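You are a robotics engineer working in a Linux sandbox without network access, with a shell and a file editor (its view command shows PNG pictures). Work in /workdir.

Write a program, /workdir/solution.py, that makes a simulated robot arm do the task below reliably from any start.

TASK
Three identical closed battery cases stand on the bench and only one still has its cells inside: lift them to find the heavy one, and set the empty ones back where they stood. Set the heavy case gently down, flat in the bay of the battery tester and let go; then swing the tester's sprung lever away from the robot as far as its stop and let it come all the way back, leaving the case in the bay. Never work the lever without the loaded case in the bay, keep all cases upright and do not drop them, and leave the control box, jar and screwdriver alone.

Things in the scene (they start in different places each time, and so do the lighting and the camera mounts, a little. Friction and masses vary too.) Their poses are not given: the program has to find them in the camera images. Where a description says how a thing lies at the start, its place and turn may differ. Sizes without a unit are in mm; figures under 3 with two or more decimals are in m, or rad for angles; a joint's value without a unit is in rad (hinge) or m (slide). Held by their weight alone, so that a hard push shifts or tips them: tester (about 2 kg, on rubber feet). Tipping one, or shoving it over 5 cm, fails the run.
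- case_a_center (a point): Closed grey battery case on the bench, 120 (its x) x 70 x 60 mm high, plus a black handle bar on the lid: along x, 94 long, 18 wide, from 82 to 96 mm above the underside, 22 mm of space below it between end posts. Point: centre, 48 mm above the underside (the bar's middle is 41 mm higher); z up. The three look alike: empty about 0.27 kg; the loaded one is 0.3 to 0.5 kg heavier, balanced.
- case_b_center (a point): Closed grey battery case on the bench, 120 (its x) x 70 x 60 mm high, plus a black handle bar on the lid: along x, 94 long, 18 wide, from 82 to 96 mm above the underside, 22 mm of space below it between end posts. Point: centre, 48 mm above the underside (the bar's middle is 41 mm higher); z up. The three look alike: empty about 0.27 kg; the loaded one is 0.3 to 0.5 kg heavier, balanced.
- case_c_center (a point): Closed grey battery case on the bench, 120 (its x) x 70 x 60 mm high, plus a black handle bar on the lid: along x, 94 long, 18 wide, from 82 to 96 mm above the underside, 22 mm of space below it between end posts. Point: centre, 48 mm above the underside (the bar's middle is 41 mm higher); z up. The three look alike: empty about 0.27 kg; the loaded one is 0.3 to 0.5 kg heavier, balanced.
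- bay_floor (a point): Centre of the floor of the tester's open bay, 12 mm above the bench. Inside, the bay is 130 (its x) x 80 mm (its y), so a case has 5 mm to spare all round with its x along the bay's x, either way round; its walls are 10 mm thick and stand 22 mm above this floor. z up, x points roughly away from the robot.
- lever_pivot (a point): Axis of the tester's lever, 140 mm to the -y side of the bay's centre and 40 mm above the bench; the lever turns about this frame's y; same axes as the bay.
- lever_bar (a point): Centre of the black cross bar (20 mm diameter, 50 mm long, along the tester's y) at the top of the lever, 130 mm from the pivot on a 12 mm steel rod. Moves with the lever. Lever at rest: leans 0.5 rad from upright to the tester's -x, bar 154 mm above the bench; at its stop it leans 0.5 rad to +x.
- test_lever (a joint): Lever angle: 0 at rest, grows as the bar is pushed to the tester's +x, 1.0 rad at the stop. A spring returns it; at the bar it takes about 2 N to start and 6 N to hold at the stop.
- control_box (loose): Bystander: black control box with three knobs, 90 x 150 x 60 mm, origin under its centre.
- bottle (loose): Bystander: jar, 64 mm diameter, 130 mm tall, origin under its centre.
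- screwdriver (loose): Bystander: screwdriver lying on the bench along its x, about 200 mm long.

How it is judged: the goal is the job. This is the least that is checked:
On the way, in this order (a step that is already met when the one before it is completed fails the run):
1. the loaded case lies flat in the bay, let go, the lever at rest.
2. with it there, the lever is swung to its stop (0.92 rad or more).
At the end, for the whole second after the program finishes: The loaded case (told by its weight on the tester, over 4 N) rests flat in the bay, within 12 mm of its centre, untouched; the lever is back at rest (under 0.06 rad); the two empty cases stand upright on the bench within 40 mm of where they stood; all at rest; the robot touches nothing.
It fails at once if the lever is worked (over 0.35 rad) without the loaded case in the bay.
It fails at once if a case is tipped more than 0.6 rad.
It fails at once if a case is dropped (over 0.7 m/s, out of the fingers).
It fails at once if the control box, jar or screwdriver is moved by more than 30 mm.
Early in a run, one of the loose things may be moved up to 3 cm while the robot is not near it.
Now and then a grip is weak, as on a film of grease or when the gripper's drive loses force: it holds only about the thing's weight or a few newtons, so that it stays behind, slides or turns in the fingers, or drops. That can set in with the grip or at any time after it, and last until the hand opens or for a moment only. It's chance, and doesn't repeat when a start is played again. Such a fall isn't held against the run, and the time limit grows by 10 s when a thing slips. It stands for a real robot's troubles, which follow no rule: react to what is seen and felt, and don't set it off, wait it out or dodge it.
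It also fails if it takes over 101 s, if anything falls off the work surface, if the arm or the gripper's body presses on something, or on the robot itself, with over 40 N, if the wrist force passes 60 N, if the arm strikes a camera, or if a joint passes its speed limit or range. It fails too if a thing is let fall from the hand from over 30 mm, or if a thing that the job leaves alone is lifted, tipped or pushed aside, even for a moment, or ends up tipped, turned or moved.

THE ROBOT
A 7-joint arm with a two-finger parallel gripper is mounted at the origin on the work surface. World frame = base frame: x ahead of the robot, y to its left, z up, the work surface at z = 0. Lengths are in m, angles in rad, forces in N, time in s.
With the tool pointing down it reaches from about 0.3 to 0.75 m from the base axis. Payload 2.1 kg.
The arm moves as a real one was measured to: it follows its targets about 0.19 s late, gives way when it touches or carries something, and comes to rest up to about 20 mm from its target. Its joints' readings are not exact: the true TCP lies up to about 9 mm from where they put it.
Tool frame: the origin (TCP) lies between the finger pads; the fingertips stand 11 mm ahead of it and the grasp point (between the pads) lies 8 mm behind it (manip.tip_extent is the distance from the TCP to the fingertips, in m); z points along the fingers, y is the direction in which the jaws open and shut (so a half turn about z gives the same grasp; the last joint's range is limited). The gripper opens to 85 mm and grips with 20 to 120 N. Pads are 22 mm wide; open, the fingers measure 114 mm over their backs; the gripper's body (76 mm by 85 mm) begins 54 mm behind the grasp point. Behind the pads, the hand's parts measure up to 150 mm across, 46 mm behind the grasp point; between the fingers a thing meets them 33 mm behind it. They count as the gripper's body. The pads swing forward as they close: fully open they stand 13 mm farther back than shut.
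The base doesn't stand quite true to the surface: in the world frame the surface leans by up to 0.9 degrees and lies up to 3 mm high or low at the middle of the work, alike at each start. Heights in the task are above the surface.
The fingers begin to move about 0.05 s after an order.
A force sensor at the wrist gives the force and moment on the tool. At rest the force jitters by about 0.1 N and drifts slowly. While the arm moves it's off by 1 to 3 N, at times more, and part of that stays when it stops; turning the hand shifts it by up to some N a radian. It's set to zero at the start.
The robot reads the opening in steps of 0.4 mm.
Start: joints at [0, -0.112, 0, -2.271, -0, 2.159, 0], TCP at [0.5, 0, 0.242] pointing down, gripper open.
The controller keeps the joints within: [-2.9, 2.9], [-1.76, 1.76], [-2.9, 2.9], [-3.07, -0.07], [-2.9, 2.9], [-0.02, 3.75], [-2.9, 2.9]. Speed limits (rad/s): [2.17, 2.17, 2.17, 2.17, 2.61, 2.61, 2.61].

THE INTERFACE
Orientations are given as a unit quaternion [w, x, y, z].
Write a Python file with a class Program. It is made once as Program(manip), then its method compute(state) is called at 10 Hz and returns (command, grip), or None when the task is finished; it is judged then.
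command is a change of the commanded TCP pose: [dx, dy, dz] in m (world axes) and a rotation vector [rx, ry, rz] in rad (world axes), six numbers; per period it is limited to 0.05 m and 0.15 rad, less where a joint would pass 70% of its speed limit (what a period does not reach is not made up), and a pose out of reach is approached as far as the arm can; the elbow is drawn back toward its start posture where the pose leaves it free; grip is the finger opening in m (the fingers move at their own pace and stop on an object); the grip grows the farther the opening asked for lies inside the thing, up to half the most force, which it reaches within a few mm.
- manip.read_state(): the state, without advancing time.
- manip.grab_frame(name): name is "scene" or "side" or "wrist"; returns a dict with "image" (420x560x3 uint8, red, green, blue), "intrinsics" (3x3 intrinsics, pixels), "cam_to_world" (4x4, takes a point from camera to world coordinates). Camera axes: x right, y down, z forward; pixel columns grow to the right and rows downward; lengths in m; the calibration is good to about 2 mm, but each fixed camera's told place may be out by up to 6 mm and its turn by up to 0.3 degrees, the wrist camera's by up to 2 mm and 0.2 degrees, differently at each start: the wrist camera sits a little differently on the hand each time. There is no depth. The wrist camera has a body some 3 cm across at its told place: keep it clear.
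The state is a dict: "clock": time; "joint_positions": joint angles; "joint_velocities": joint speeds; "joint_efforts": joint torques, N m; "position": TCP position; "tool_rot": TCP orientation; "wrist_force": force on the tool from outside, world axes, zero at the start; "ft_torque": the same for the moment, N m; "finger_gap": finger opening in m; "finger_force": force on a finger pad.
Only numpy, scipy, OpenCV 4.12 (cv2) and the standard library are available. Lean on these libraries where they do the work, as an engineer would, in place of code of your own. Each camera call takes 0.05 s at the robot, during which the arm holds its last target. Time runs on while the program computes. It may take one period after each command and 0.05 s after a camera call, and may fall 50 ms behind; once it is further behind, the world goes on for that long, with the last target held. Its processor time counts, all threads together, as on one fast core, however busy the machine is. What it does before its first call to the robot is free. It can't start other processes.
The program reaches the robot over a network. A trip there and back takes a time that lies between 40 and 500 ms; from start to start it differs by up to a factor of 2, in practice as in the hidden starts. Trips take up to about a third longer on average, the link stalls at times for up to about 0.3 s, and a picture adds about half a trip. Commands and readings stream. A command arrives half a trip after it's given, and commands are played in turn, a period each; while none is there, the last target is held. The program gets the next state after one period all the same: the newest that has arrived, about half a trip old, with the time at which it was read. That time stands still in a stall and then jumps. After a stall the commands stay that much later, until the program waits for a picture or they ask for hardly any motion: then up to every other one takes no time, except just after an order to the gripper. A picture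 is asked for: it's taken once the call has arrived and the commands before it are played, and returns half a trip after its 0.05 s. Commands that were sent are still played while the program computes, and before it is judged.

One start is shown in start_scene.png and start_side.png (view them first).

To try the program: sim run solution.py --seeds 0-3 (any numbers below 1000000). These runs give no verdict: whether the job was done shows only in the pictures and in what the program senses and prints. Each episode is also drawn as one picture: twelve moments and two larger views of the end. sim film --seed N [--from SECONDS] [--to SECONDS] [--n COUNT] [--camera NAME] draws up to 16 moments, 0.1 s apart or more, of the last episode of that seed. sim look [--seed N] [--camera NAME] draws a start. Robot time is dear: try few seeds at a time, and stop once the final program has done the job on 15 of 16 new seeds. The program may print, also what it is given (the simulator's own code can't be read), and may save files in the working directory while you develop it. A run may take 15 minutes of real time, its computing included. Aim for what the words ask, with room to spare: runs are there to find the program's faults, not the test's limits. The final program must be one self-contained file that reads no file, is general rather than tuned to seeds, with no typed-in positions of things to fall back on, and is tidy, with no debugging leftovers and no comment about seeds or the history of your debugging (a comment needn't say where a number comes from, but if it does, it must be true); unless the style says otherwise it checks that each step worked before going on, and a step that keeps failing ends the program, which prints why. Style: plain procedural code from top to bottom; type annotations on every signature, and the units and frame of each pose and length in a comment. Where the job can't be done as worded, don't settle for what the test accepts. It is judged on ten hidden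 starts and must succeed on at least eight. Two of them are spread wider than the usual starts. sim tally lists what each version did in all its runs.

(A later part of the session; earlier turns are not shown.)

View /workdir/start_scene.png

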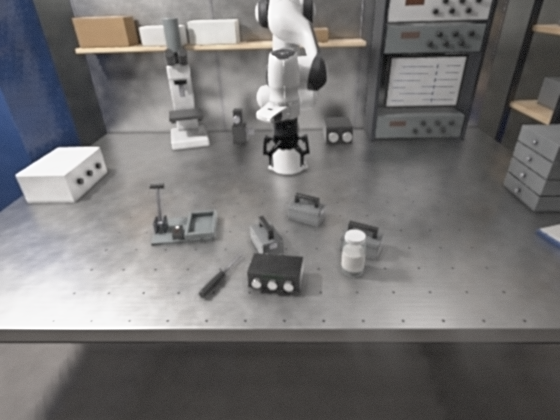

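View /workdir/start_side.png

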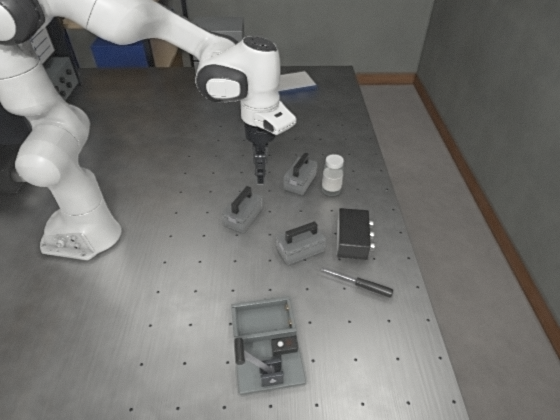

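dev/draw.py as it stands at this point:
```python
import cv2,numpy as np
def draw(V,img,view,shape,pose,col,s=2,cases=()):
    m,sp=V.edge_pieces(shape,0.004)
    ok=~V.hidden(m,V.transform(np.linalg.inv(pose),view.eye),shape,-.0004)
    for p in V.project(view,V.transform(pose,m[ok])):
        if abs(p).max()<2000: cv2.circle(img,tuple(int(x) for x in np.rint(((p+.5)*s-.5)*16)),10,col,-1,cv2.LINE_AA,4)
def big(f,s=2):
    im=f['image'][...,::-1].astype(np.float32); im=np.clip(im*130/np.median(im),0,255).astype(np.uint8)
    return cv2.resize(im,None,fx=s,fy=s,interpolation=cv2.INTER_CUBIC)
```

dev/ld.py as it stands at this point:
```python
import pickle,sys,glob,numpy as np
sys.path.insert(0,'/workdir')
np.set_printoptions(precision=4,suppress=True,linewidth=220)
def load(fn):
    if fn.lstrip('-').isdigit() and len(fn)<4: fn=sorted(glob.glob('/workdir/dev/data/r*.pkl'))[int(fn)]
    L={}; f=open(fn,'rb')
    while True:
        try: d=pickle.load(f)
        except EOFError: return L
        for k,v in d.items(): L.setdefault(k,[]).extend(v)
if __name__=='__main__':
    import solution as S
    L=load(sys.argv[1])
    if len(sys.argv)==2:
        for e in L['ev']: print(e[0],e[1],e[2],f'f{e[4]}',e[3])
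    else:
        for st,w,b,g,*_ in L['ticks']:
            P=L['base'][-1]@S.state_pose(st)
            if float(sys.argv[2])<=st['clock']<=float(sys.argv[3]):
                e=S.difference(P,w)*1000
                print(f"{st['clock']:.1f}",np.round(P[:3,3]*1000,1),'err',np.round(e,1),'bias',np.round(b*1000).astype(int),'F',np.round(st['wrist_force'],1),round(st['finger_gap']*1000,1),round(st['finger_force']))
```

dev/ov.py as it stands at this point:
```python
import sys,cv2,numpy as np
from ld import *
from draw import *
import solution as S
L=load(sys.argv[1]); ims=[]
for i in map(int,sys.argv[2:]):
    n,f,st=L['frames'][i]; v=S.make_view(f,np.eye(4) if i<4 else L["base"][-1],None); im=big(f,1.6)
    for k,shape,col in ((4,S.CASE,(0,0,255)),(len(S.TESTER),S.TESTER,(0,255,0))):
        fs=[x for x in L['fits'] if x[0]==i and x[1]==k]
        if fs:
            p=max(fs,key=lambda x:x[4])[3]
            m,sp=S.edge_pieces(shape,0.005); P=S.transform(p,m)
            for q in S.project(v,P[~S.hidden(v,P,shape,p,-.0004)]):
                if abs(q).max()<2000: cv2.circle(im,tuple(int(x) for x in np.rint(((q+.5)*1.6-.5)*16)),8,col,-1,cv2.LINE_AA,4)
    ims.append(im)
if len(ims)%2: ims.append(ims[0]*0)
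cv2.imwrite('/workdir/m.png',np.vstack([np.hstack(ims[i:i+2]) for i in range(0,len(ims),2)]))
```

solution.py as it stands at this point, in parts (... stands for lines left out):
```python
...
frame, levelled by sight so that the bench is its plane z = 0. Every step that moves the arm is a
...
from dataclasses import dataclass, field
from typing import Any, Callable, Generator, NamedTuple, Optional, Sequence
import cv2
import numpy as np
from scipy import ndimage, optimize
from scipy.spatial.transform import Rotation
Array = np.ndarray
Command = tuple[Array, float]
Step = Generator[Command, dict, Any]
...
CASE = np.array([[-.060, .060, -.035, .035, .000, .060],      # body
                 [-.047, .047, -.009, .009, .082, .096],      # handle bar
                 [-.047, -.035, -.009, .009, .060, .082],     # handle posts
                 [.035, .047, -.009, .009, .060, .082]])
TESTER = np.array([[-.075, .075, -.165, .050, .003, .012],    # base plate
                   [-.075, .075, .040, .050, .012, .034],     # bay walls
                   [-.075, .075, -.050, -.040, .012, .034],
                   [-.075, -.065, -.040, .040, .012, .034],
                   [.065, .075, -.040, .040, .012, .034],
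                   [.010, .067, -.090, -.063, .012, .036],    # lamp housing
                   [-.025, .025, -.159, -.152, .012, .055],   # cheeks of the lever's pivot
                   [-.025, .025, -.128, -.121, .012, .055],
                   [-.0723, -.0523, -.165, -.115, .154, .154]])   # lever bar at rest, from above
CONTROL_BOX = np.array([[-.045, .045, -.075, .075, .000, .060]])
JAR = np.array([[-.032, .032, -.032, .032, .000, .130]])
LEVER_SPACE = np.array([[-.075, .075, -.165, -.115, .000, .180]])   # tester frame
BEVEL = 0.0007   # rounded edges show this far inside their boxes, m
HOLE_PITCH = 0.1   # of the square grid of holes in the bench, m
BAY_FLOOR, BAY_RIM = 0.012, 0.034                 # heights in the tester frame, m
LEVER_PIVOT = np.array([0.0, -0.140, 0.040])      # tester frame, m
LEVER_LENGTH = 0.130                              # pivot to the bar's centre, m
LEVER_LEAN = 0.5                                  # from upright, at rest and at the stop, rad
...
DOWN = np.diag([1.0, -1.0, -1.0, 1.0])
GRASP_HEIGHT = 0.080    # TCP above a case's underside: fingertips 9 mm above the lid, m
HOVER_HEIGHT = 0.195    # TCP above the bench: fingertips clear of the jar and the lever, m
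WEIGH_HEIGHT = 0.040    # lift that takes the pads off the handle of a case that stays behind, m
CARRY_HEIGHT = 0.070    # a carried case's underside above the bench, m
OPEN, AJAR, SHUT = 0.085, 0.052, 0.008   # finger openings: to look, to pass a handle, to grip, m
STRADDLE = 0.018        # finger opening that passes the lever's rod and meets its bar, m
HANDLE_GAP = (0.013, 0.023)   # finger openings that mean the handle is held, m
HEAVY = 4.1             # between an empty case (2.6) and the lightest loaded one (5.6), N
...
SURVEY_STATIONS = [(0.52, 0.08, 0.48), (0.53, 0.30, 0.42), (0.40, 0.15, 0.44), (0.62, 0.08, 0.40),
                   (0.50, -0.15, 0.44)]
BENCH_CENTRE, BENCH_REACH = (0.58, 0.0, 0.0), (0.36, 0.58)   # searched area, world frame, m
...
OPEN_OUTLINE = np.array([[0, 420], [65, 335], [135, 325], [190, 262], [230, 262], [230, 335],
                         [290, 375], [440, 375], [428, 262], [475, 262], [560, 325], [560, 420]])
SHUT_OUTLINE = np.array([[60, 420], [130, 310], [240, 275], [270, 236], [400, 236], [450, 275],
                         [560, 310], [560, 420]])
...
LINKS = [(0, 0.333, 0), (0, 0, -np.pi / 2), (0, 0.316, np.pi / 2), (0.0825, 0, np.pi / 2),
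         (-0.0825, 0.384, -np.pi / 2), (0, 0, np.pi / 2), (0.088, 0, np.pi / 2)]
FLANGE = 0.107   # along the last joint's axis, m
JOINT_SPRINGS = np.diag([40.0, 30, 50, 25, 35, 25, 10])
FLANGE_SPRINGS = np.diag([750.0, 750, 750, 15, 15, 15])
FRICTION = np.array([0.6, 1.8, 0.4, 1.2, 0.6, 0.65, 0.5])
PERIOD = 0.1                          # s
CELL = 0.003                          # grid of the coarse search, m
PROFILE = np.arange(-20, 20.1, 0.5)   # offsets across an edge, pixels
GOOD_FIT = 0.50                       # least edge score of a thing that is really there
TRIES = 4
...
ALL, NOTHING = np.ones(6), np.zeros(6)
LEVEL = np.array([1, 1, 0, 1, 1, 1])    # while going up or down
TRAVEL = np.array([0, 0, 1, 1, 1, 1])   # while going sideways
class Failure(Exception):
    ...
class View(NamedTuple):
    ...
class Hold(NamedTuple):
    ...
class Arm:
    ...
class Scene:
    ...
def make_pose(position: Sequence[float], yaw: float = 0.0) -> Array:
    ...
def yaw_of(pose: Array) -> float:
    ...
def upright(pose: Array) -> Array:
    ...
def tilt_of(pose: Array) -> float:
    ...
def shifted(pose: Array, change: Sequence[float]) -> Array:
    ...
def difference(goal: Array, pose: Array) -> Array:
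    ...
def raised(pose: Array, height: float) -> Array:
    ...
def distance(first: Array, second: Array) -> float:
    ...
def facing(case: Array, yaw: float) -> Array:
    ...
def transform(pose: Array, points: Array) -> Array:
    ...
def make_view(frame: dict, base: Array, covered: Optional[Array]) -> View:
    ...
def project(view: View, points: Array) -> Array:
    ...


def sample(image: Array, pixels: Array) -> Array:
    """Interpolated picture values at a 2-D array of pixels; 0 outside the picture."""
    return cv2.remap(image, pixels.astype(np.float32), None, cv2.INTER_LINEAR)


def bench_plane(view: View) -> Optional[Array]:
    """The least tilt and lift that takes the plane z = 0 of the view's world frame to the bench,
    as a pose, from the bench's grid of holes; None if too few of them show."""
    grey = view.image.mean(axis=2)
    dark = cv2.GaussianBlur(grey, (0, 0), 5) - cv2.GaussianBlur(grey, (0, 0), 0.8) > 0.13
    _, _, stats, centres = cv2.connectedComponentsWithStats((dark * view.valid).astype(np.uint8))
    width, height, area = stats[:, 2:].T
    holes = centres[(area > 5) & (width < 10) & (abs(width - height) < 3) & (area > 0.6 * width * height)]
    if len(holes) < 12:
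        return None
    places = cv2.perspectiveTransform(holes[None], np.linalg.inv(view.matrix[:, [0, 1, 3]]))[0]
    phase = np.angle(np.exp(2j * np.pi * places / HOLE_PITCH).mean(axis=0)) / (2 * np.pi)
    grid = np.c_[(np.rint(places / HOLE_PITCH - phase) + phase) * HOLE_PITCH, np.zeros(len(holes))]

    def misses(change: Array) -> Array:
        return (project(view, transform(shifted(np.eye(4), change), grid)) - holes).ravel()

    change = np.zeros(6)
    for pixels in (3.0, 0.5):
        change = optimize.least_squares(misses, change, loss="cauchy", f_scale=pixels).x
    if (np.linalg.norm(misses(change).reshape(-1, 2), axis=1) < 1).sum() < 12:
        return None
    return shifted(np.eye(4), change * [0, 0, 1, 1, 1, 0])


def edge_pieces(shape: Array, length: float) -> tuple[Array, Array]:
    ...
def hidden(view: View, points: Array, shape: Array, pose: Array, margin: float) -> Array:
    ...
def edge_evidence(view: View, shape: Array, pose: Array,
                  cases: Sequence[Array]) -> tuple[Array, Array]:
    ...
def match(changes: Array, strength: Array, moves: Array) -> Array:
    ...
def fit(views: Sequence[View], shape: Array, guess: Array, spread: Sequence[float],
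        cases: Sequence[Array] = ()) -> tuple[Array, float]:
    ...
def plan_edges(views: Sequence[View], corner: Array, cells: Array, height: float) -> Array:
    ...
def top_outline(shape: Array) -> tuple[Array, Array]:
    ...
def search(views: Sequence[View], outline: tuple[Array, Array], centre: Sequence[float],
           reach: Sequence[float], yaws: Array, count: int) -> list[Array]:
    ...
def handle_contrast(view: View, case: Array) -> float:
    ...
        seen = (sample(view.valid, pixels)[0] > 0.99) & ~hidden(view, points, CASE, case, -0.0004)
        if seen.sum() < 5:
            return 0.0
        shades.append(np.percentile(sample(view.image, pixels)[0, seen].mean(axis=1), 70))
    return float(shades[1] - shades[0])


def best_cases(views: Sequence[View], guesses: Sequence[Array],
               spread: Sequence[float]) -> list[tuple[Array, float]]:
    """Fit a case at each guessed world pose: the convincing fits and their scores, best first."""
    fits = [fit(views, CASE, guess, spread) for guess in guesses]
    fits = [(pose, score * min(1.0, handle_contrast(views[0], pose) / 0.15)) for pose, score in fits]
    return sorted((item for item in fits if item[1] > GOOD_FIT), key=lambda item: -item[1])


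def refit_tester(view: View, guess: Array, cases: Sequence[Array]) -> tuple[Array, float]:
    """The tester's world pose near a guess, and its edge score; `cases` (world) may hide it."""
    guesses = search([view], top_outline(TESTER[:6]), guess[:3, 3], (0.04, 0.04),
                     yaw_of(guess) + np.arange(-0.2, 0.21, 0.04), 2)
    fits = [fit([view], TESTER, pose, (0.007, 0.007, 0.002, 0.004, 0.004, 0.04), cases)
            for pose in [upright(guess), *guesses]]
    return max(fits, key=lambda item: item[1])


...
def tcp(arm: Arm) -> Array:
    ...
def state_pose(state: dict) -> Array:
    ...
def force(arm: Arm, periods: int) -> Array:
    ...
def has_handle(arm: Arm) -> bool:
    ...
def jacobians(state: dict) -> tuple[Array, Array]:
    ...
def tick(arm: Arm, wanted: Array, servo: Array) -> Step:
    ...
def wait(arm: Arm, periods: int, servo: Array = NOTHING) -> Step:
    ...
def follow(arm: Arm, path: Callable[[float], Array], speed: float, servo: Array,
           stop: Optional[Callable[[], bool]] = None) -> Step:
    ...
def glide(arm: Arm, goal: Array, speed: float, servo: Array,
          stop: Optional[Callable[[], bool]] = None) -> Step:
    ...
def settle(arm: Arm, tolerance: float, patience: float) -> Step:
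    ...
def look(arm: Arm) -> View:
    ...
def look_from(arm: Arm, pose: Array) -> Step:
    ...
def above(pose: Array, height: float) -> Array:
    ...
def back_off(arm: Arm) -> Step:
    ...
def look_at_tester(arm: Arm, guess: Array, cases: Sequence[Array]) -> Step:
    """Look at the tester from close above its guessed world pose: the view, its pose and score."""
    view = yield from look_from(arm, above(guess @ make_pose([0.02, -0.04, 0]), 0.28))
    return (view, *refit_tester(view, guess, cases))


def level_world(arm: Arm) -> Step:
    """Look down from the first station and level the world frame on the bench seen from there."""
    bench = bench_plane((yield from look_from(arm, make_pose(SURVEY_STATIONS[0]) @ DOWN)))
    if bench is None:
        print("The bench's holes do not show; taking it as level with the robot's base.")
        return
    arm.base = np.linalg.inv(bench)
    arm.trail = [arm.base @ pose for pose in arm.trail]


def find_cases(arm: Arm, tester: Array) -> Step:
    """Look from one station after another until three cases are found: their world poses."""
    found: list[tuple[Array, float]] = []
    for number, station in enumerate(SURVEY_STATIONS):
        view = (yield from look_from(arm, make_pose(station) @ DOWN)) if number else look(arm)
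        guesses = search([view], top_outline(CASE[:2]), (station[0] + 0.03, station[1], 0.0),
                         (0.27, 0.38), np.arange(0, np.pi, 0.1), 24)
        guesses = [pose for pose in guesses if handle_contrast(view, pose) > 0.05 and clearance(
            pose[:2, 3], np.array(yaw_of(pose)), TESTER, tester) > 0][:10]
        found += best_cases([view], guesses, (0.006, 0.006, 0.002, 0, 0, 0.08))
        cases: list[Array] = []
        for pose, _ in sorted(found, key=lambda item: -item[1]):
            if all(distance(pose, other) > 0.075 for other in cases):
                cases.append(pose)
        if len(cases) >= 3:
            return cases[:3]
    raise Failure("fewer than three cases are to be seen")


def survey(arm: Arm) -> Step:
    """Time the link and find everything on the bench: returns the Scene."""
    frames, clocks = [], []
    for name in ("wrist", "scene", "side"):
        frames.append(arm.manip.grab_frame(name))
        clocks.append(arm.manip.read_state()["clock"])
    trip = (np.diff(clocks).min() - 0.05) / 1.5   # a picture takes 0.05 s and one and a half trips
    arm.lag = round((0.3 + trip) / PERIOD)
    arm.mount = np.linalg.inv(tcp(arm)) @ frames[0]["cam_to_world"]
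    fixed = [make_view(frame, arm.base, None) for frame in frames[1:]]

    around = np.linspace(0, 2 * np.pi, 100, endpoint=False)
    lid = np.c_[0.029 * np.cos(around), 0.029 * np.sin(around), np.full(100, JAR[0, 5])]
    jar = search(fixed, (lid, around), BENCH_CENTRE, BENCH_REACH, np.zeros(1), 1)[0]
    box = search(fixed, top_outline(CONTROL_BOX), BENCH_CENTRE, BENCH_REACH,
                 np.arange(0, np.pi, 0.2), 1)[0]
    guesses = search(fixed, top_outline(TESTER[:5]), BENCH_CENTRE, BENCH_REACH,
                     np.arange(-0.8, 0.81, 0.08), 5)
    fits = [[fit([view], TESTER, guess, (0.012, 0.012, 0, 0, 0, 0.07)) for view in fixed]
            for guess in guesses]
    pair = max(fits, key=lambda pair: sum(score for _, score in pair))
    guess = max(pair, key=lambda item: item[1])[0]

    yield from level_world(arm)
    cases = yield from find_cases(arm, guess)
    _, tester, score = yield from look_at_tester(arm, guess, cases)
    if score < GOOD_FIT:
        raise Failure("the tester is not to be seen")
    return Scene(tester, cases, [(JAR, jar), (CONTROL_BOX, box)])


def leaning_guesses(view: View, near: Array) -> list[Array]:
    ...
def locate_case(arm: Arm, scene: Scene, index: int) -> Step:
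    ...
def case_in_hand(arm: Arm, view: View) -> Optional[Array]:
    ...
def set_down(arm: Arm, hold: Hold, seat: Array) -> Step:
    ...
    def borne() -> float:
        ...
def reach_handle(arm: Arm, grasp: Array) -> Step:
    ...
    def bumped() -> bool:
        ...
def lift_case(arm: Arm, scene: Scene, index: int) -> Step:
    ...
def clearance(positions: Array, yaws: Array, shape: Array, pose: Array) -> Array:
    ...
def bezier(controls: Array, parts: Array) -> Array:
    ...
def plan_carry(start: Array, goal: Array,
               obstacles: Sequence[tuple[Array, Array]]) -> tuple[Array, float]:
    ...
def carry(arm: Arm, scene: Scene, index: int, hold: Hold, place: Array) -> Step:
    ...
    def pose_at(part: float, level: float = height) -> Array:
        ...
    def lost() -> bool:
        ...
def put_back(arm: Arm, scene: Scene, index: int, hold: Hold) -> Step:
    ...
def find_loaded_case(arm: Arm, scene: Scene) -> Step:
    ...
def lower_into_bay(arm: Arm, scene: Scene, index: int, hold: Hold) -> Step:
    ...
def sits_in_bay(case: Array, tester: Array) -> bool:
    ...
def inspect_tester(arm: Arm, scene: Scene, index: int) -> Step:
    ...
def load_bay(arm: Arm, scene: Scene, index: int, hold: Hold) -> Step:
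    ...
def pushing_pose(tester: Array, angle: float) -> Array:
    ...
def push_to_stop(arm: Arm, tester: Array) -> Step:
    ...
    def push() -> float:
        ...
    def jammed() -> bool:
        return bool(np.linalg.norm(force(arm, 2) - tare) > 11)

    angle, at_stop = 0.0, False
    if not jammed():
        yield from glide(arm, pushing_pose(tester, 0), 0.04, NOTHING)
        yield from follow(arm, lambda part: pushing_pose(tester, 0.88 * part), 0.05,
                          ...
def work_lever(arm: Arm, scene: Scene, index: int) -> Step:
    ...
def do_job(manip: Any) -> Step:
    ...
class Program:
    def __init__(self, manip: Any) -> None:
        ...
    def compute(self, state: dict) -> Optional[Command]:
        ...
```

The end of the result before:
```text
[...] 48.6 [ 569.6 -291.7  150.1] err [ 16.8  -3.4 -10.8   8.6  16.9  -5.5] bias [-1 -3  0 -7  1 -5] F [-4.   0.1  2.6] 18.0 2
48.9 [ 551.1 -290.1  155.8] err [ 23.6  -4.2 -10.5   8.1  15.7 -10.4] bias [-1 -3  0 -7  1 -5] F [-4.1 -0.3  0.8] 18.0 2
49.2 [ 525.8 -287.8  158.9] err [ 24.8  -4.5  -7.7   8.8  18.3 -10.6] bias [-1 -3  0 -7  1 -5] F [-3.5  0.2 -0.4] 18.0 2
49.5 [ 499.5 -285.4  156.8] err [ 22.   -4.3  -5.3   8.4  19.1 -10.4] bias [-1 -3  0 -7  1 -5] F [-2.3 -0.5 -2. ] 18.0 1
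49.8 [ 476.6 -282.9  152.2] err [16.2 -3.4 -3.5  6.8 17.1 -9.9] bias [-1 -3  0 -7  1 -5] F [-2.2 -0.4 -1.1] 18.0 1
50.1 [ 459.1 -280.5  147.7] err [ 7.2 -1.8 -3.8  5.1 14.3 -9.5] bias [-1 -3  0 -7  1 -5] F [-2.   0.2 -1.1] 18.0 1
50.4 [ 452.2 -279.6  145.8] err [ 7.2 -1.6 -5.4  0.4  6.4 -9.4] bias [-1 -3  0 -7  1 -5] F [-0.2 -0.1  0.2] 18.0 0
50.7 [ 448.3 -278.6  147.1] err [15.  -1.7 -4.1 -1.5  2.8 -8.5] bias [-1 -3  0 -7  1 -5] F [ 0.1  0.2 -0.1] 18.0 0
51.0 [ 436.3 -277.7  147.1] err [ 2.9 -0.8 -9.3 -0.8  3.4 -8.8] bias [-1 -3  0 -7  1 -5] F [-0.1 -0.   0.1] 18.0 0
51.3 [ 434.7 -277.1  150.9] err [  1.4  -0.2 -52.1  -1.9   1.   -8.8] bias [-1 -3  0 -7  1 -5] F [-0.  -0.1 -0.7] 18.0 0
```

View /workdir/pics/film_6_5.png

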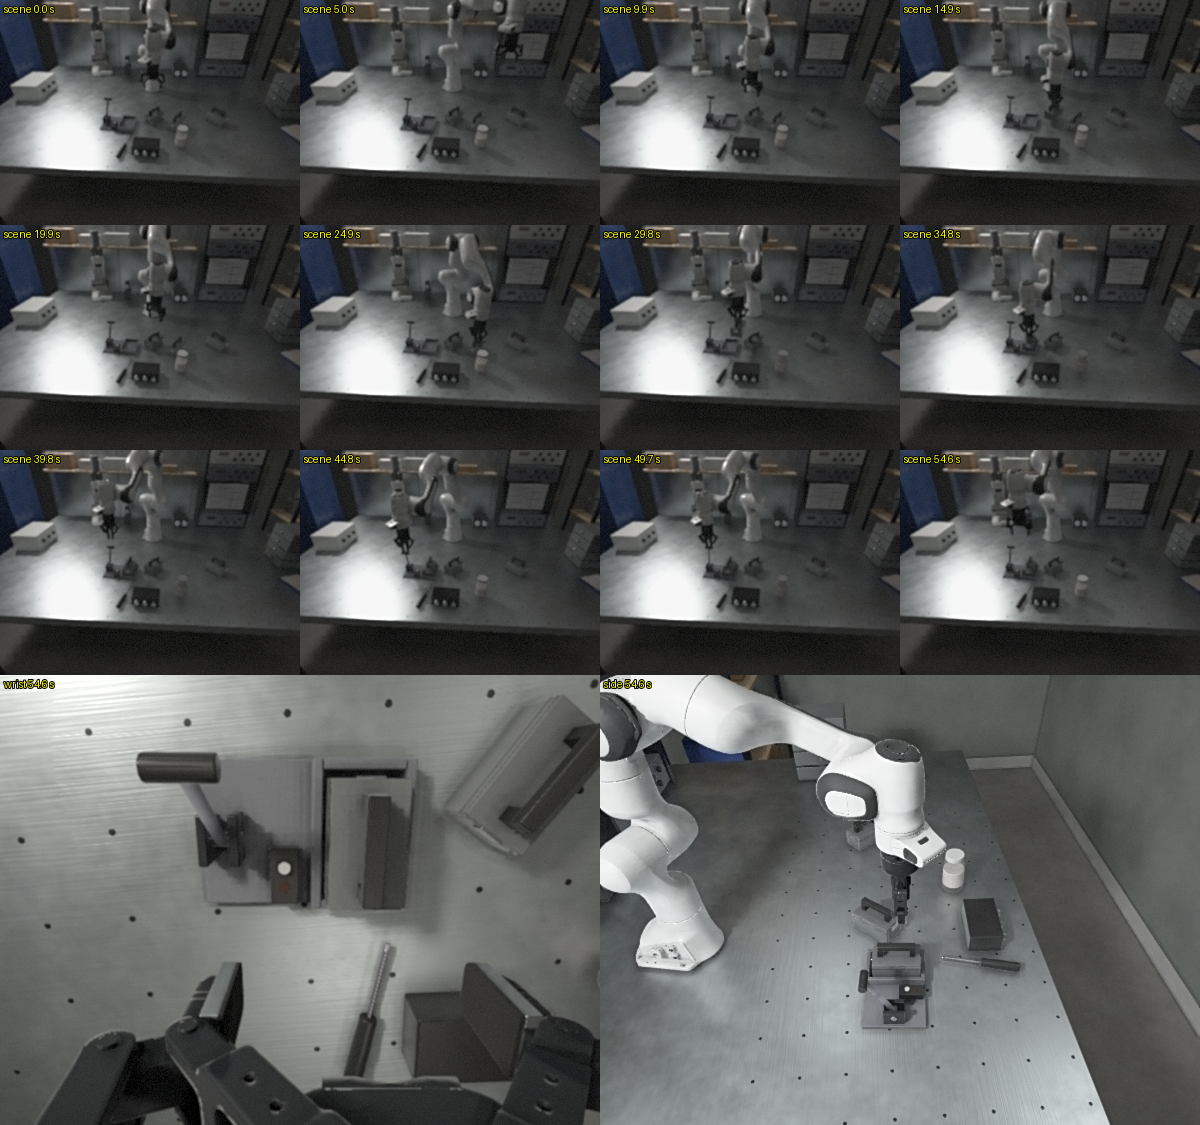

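```bash
cd /workdir; sed -i 's/pushing_pose(tester, 0.88 \* part)/pushing_pose(tester, 0.92 * part)/' solution.py; (cat solution.py; cat <<'E'
def find_loaded_case(arm, scene):
    raise Failure("survey only")
    yield
E
cat dev/tail.py) > dev/surv.py; sim run dev/surv.py --seeds 10-33 | grep -v "drawn\|peaks\|printed" | paste - - - | cut -c1-200
cat > dev/sv.py <<'E'
from ld import *
import solution as S, cv2
from draw import big
fs=sorted(glob.glob('/workdir/dev/data/r*.pkl'))[int(sys.argv[1]):]; ims=[]
for fn in fs:
    L=load(fn); ev=L['ev']
    print(fn[-10:-4],[e[3] for e in ev if e[2]=='bench_plane'],[[x.strip()[:4] for x in e[3].split('|')[1::2]] for e in ev if e[2]=='best_cases'],[e[3][-6:] for e in ev if e[2]=='refit_tester'], round(L['frames'][2][2]['clock']-L['frames'][1][2]['clock'],2))
    f=L['frames'][1][1]; v=S.make_view(f,np.eye(4),None); im=big(f,2)
    def poses(t):
        o=[]
        for x in t.split('|'):
            if 'yaw' in x: o.append(S.make_pose(np.array(x[x.index('[')+1:x.index(']')].split(),float)/1000,float(x.split('yaw')[1])))
        return o
    g=lambda n:sum([poses(e[3]) for e in ev if e[2]==n][:1],[])
    items=[(S.CASE,p) for p in g('find_cases')]+[(S.TESTER,p) for p in g('refit_tester')]+list(zip([S.JAR,S.CONTROL_BOX],g('survey')))
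    for sh,p in items:
        m,_=S.edge_pieces(sh,.012);P=S.transform(p,m)
        for q in S.project(v,P[~S.hidden(v,P,sh,p,-.0004)]): cv2.circle(im,(int(q[0]*2),int(q[1]*2)),1,(0,0,255),-1)
    ims.append(cv2.resize(im[320:660,220:920],None,fx=.7,fy=.7,interpolation=cv2.INTER_AREA))
while len(ims)%4: ims.append(ims[0]*0)
cv2.imwrite('/workdir/m.png',np.vstack([np.hstack(ims[i:i+4]) for i in range(0,len(ims),4)]))
E
python3 dev/sv.py -24
```

View /workdir/m.png

```text
seed 10: ran (7.26 s, 1.18 s of it while the program computed)	    /workdir/dev/data/r1799219114588802720.pkl	    Stopped: survey only.
seed 11: ran (7.39 s, 1.16 s of it while the program computed)	    /workdir/dev/data/r1799219114650761547.pkl	    Stopped: survey only.
seed 12: ran (7.18 s, 1.17 s of it while the program computed)	    /workdir/dev/data/r1799219114477306077.pkl	    Stopped: survey only.
seed 13: ran (7.48 s, 1.32 s of it while the program computed)	    /workdir/dev/data/r1799219114340365925.pkl	    Stopped: survey only.
seed 14: ran (6.89 s, 1.15 s of it while the program computed)	    /workdir/dev/data/r1799219143562066153.pkl	    Stopped: survey only.
seed 15: ran (6.62 s, 1.21 s of it while the program computed)	    /workdir/dev/data/r1799219144579933063.pkl	    Stopped: survey only.
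seed 16: ran (7.15 s, 1.14 s of it while the program computed)	    /workdir/dev/data/r1799219145457697491.pkl	    Stopped: survey only.
seed 17: ran (7.29 s, 1.05 s of it while the program computed)	    /workdir/dev/data/r1799219148062716005.pkl	    Stopped: survey only.
seed 18: ran (7.42 s, 1.16 s of it while the program computed)	    /workdir/dev/data/r1799219170589489642.pkl	    Stopped: survey only.
seed 19: ran (7.51 s, 1.07 s of it while the program computed)	    /workdir/dev/data/r1799219173198360447.pkl	    Stopped: survey only.
seed 20: ran (7.06 s, 1.09 s of it while the program computed)	    /workdir/dev/data/r1799219173614427622.pkl	    Stopped: survey only.
seed 21: ran (7.63 s, 1.22 s of it while the program computed)	    /workdir/dev/data/r1799219177331024351.pkl	    Stopped: survey only.
seed 22: ran (7.78 s, 1.18 s of it while the program computed)	    /workdir/dev/data/r1799219200982704031.pkl	    Stopped: survey only.
seed 23: ran (7.46 s, 1.23 s of it while the program computed)	    /workdir/dev/data/r1799219201945311784.pkl	    Stopped: survey only.
seed 24: ran (7.47 s, 1.11 s of it while the program computed)	    /workdir/dev/data/r1799219203165311581.pkl	    Stopped: survey only.
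seed 25: ran (7.81 s, 1.57 s of it while the program computed)	    /workdir/dev/data/r1799219205742635967.pkl	    Stopped: survey only.
seed 26: ran (6.95 s, 1.07 s of it while the program computed)	    /workdir/dev/data/r1799219223071831554.pkl	    Stopped: survey only.
seed 27: ran (7.07 s, 1.09 s of it while the program computed)	    /workdir/dev/data/r1799219224646766971.pkl	    Stopped: survey only.
seed 28: ran (7.54 s, 1.66 s of it while the program computed)	    /workdir/dev/data/r1799219225670970710.pkl	    Stopped: survey only.
seed 29: ran (7.01 s, 1.1 s of it while the program computed)	    /workdir/dev/data/r1799219228813158472.pkl	    Stopped: survey only.
seed 30: ran (7.57 s, 1.52 s of it while the program computed)	    /workdir/dev/data/r1799219248260581283.pkl	    Stopped: survey only.
seed 31: ran (7.85 s, 1.36 s of it while the program computed)	    /workdir/dev/data/r1799219251368929398.pkl	    Stopped: survey only.
seed 32: ran (7.12 s, 1.03 s of it while the program computed)	    /workdir/dev/data/r1799219252923323635.pkl	    Stopped: survey only.
seed 33: ran (7.7 s, 1.48 s of it while the program computed)	    /workdir/dev/data/r1799219255678087271.pkl	    Stopped: survey only.
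24 run		
365925 ['[ 0.      0.     -7.8389] rp -0.007 -0.024 yaw 0.000'] [['0.88', '0.80', '0.70', '0.53', '0.52']] ['0.8176'] 0.19
306077 ['[ 0.     0.    -8.764] rp -0.009 -0.027 yaw 0.000'] [['0.91', '0.74', '0.72']] ['0.7518'] 0.23
802720 ['[  0.      0.    -10.751] rp -0.010 -0.027 yaw 0.000'] [['0.77', '0.77', '0.75', '0.55']] ['0.7850'] 0.18
761547 ['[  0.       0.     -10.9118] rp -0.005 -0.027 yaw 0.000'] [['0.81', '0.71', '0.67']] ['0.8604'] 0.19
066153 ['[ 0.      0.     -9.2725] rp -0.010 -0.026 yaw 0.000'] [['0.72', '0.64', '0.50']] ['0.6323'] 0.19
933063 ['[ 0.      0.     -9.7384] rp -0.009 -0.029 yaw 0.000'] [['0.71', '0.70', '0.61']] ['0.7252'] 0.17
697491 ['[ 0.      0.     -9.7753] rp -0.007 -0.028 yaw 0.000'] [['0.92', '0.70', '0.66']] ['0.8066'] 0.18
716005 ['[ 0.      0.     -8.3745] rp -0.007 -0.026 yaw 0.000'] [['0.79', '0.79', '0.73', '0.64', '0.55', '0.51']] ['0.8378'] 0.23
489642 ['[ 0.      0.     -8.2909] rp -0.009 -0.026 yaw 0.000'] [['0.85', '0.73', '0.64']] ['0.7771'] 0.21
360447 ['[ 0.      0.     -8.5664] rp -0.008 -0.023 yaw 0.000'] [['0.79', '0.73', '0.70']] ['0.8165'] 0.24
427622 ['[  0.       0.     -10.1673] rp -0.009 -0.029 yaw 0.000'] [['0.74', '0.71', '0.67', '0.54']] ['0.8527'] 0.16
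024351 ['[ 0.      0.     -9.2303] rp -0.006 -0.026 yaw 0.000'] [['0.76', '0.74', '0.69']] ['0.7967'] 0.22
704031 ['[ 0.      0.     -9.4875] rp -0.008 -0.025 yaw 0.000'] [['0.79', '0.79', '0.68', '0.58', '0.53']] ['0.7791'] 0.25
311784 ['[ 0.      0.     -9.5239] rp -0.007 -0.029 yaw 0.000'] [['0.91', '0.73', '0.73', '0.69', '0.58']] ['0.8190'] 0.18
311581 ['[  0.     0.   -10.45] rp -0.009 -0.026 yaw 0.000'] [['0.73', '0.71', '0.64', '0.61']] ['0.9363'] 0.21
635967 ['[ 0.      0.     -8.9959] rp -0.010 -0.025 yaw 0.000'] [['0.76', '0.60', '0.57']] ['0.7198'] 0.19
831554 ['[ 0.      0.     -9.7531] rp -0.009 -0.027 yaw 0.000'] [['0.76', '0.73', '0.72', '0.58']] ['0.7583'] 0.19
766971 ['[  0.       0.     -10.2683] rp -0.006 -0.026 yaw 0.000'] [['0.76', '0.69', '0.64']] ['0.8175'] 0.16
970710 ['[ 0.      0.     -9.5175] rp -0.007 -0.024 yaw 0.000'] [['0.80', '0.73', '0.65', '0.51']] ['0.8771'] 0.22
158472 ['[ 0.      0.     -8.6542] rp -0.009 -0.026 yaw 0.000'] [['0.73', '0.68', '0.64']] ['0.8503'] 0.18
581283 ['[ 0.      0.     -9.4365] rp -0.011 -0.024 yaw 0.000'] [['0.76', '0.71', '0.62']] ['0.7098'] 0.2
929398 ['[ 0.      0.     -9.8473] rp -0.006 -0.026 yaw 0.000'] [['0.73', '0.73', '0.73']] ['0.8331'] 0.25
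323635 ['[ 0.      0.     -9.2313] rp -0.010 -0.026 yaw 0.000'] [['0.75', '0.69', '0.61']] ['0.7796'] 0.19
087271 ['[  0.       0.     -10.1328] rp -0.010 -0.026 yaw 0.000'] [['0.84', '0.80', '0.66']] ['0.8777'] 0.18
```

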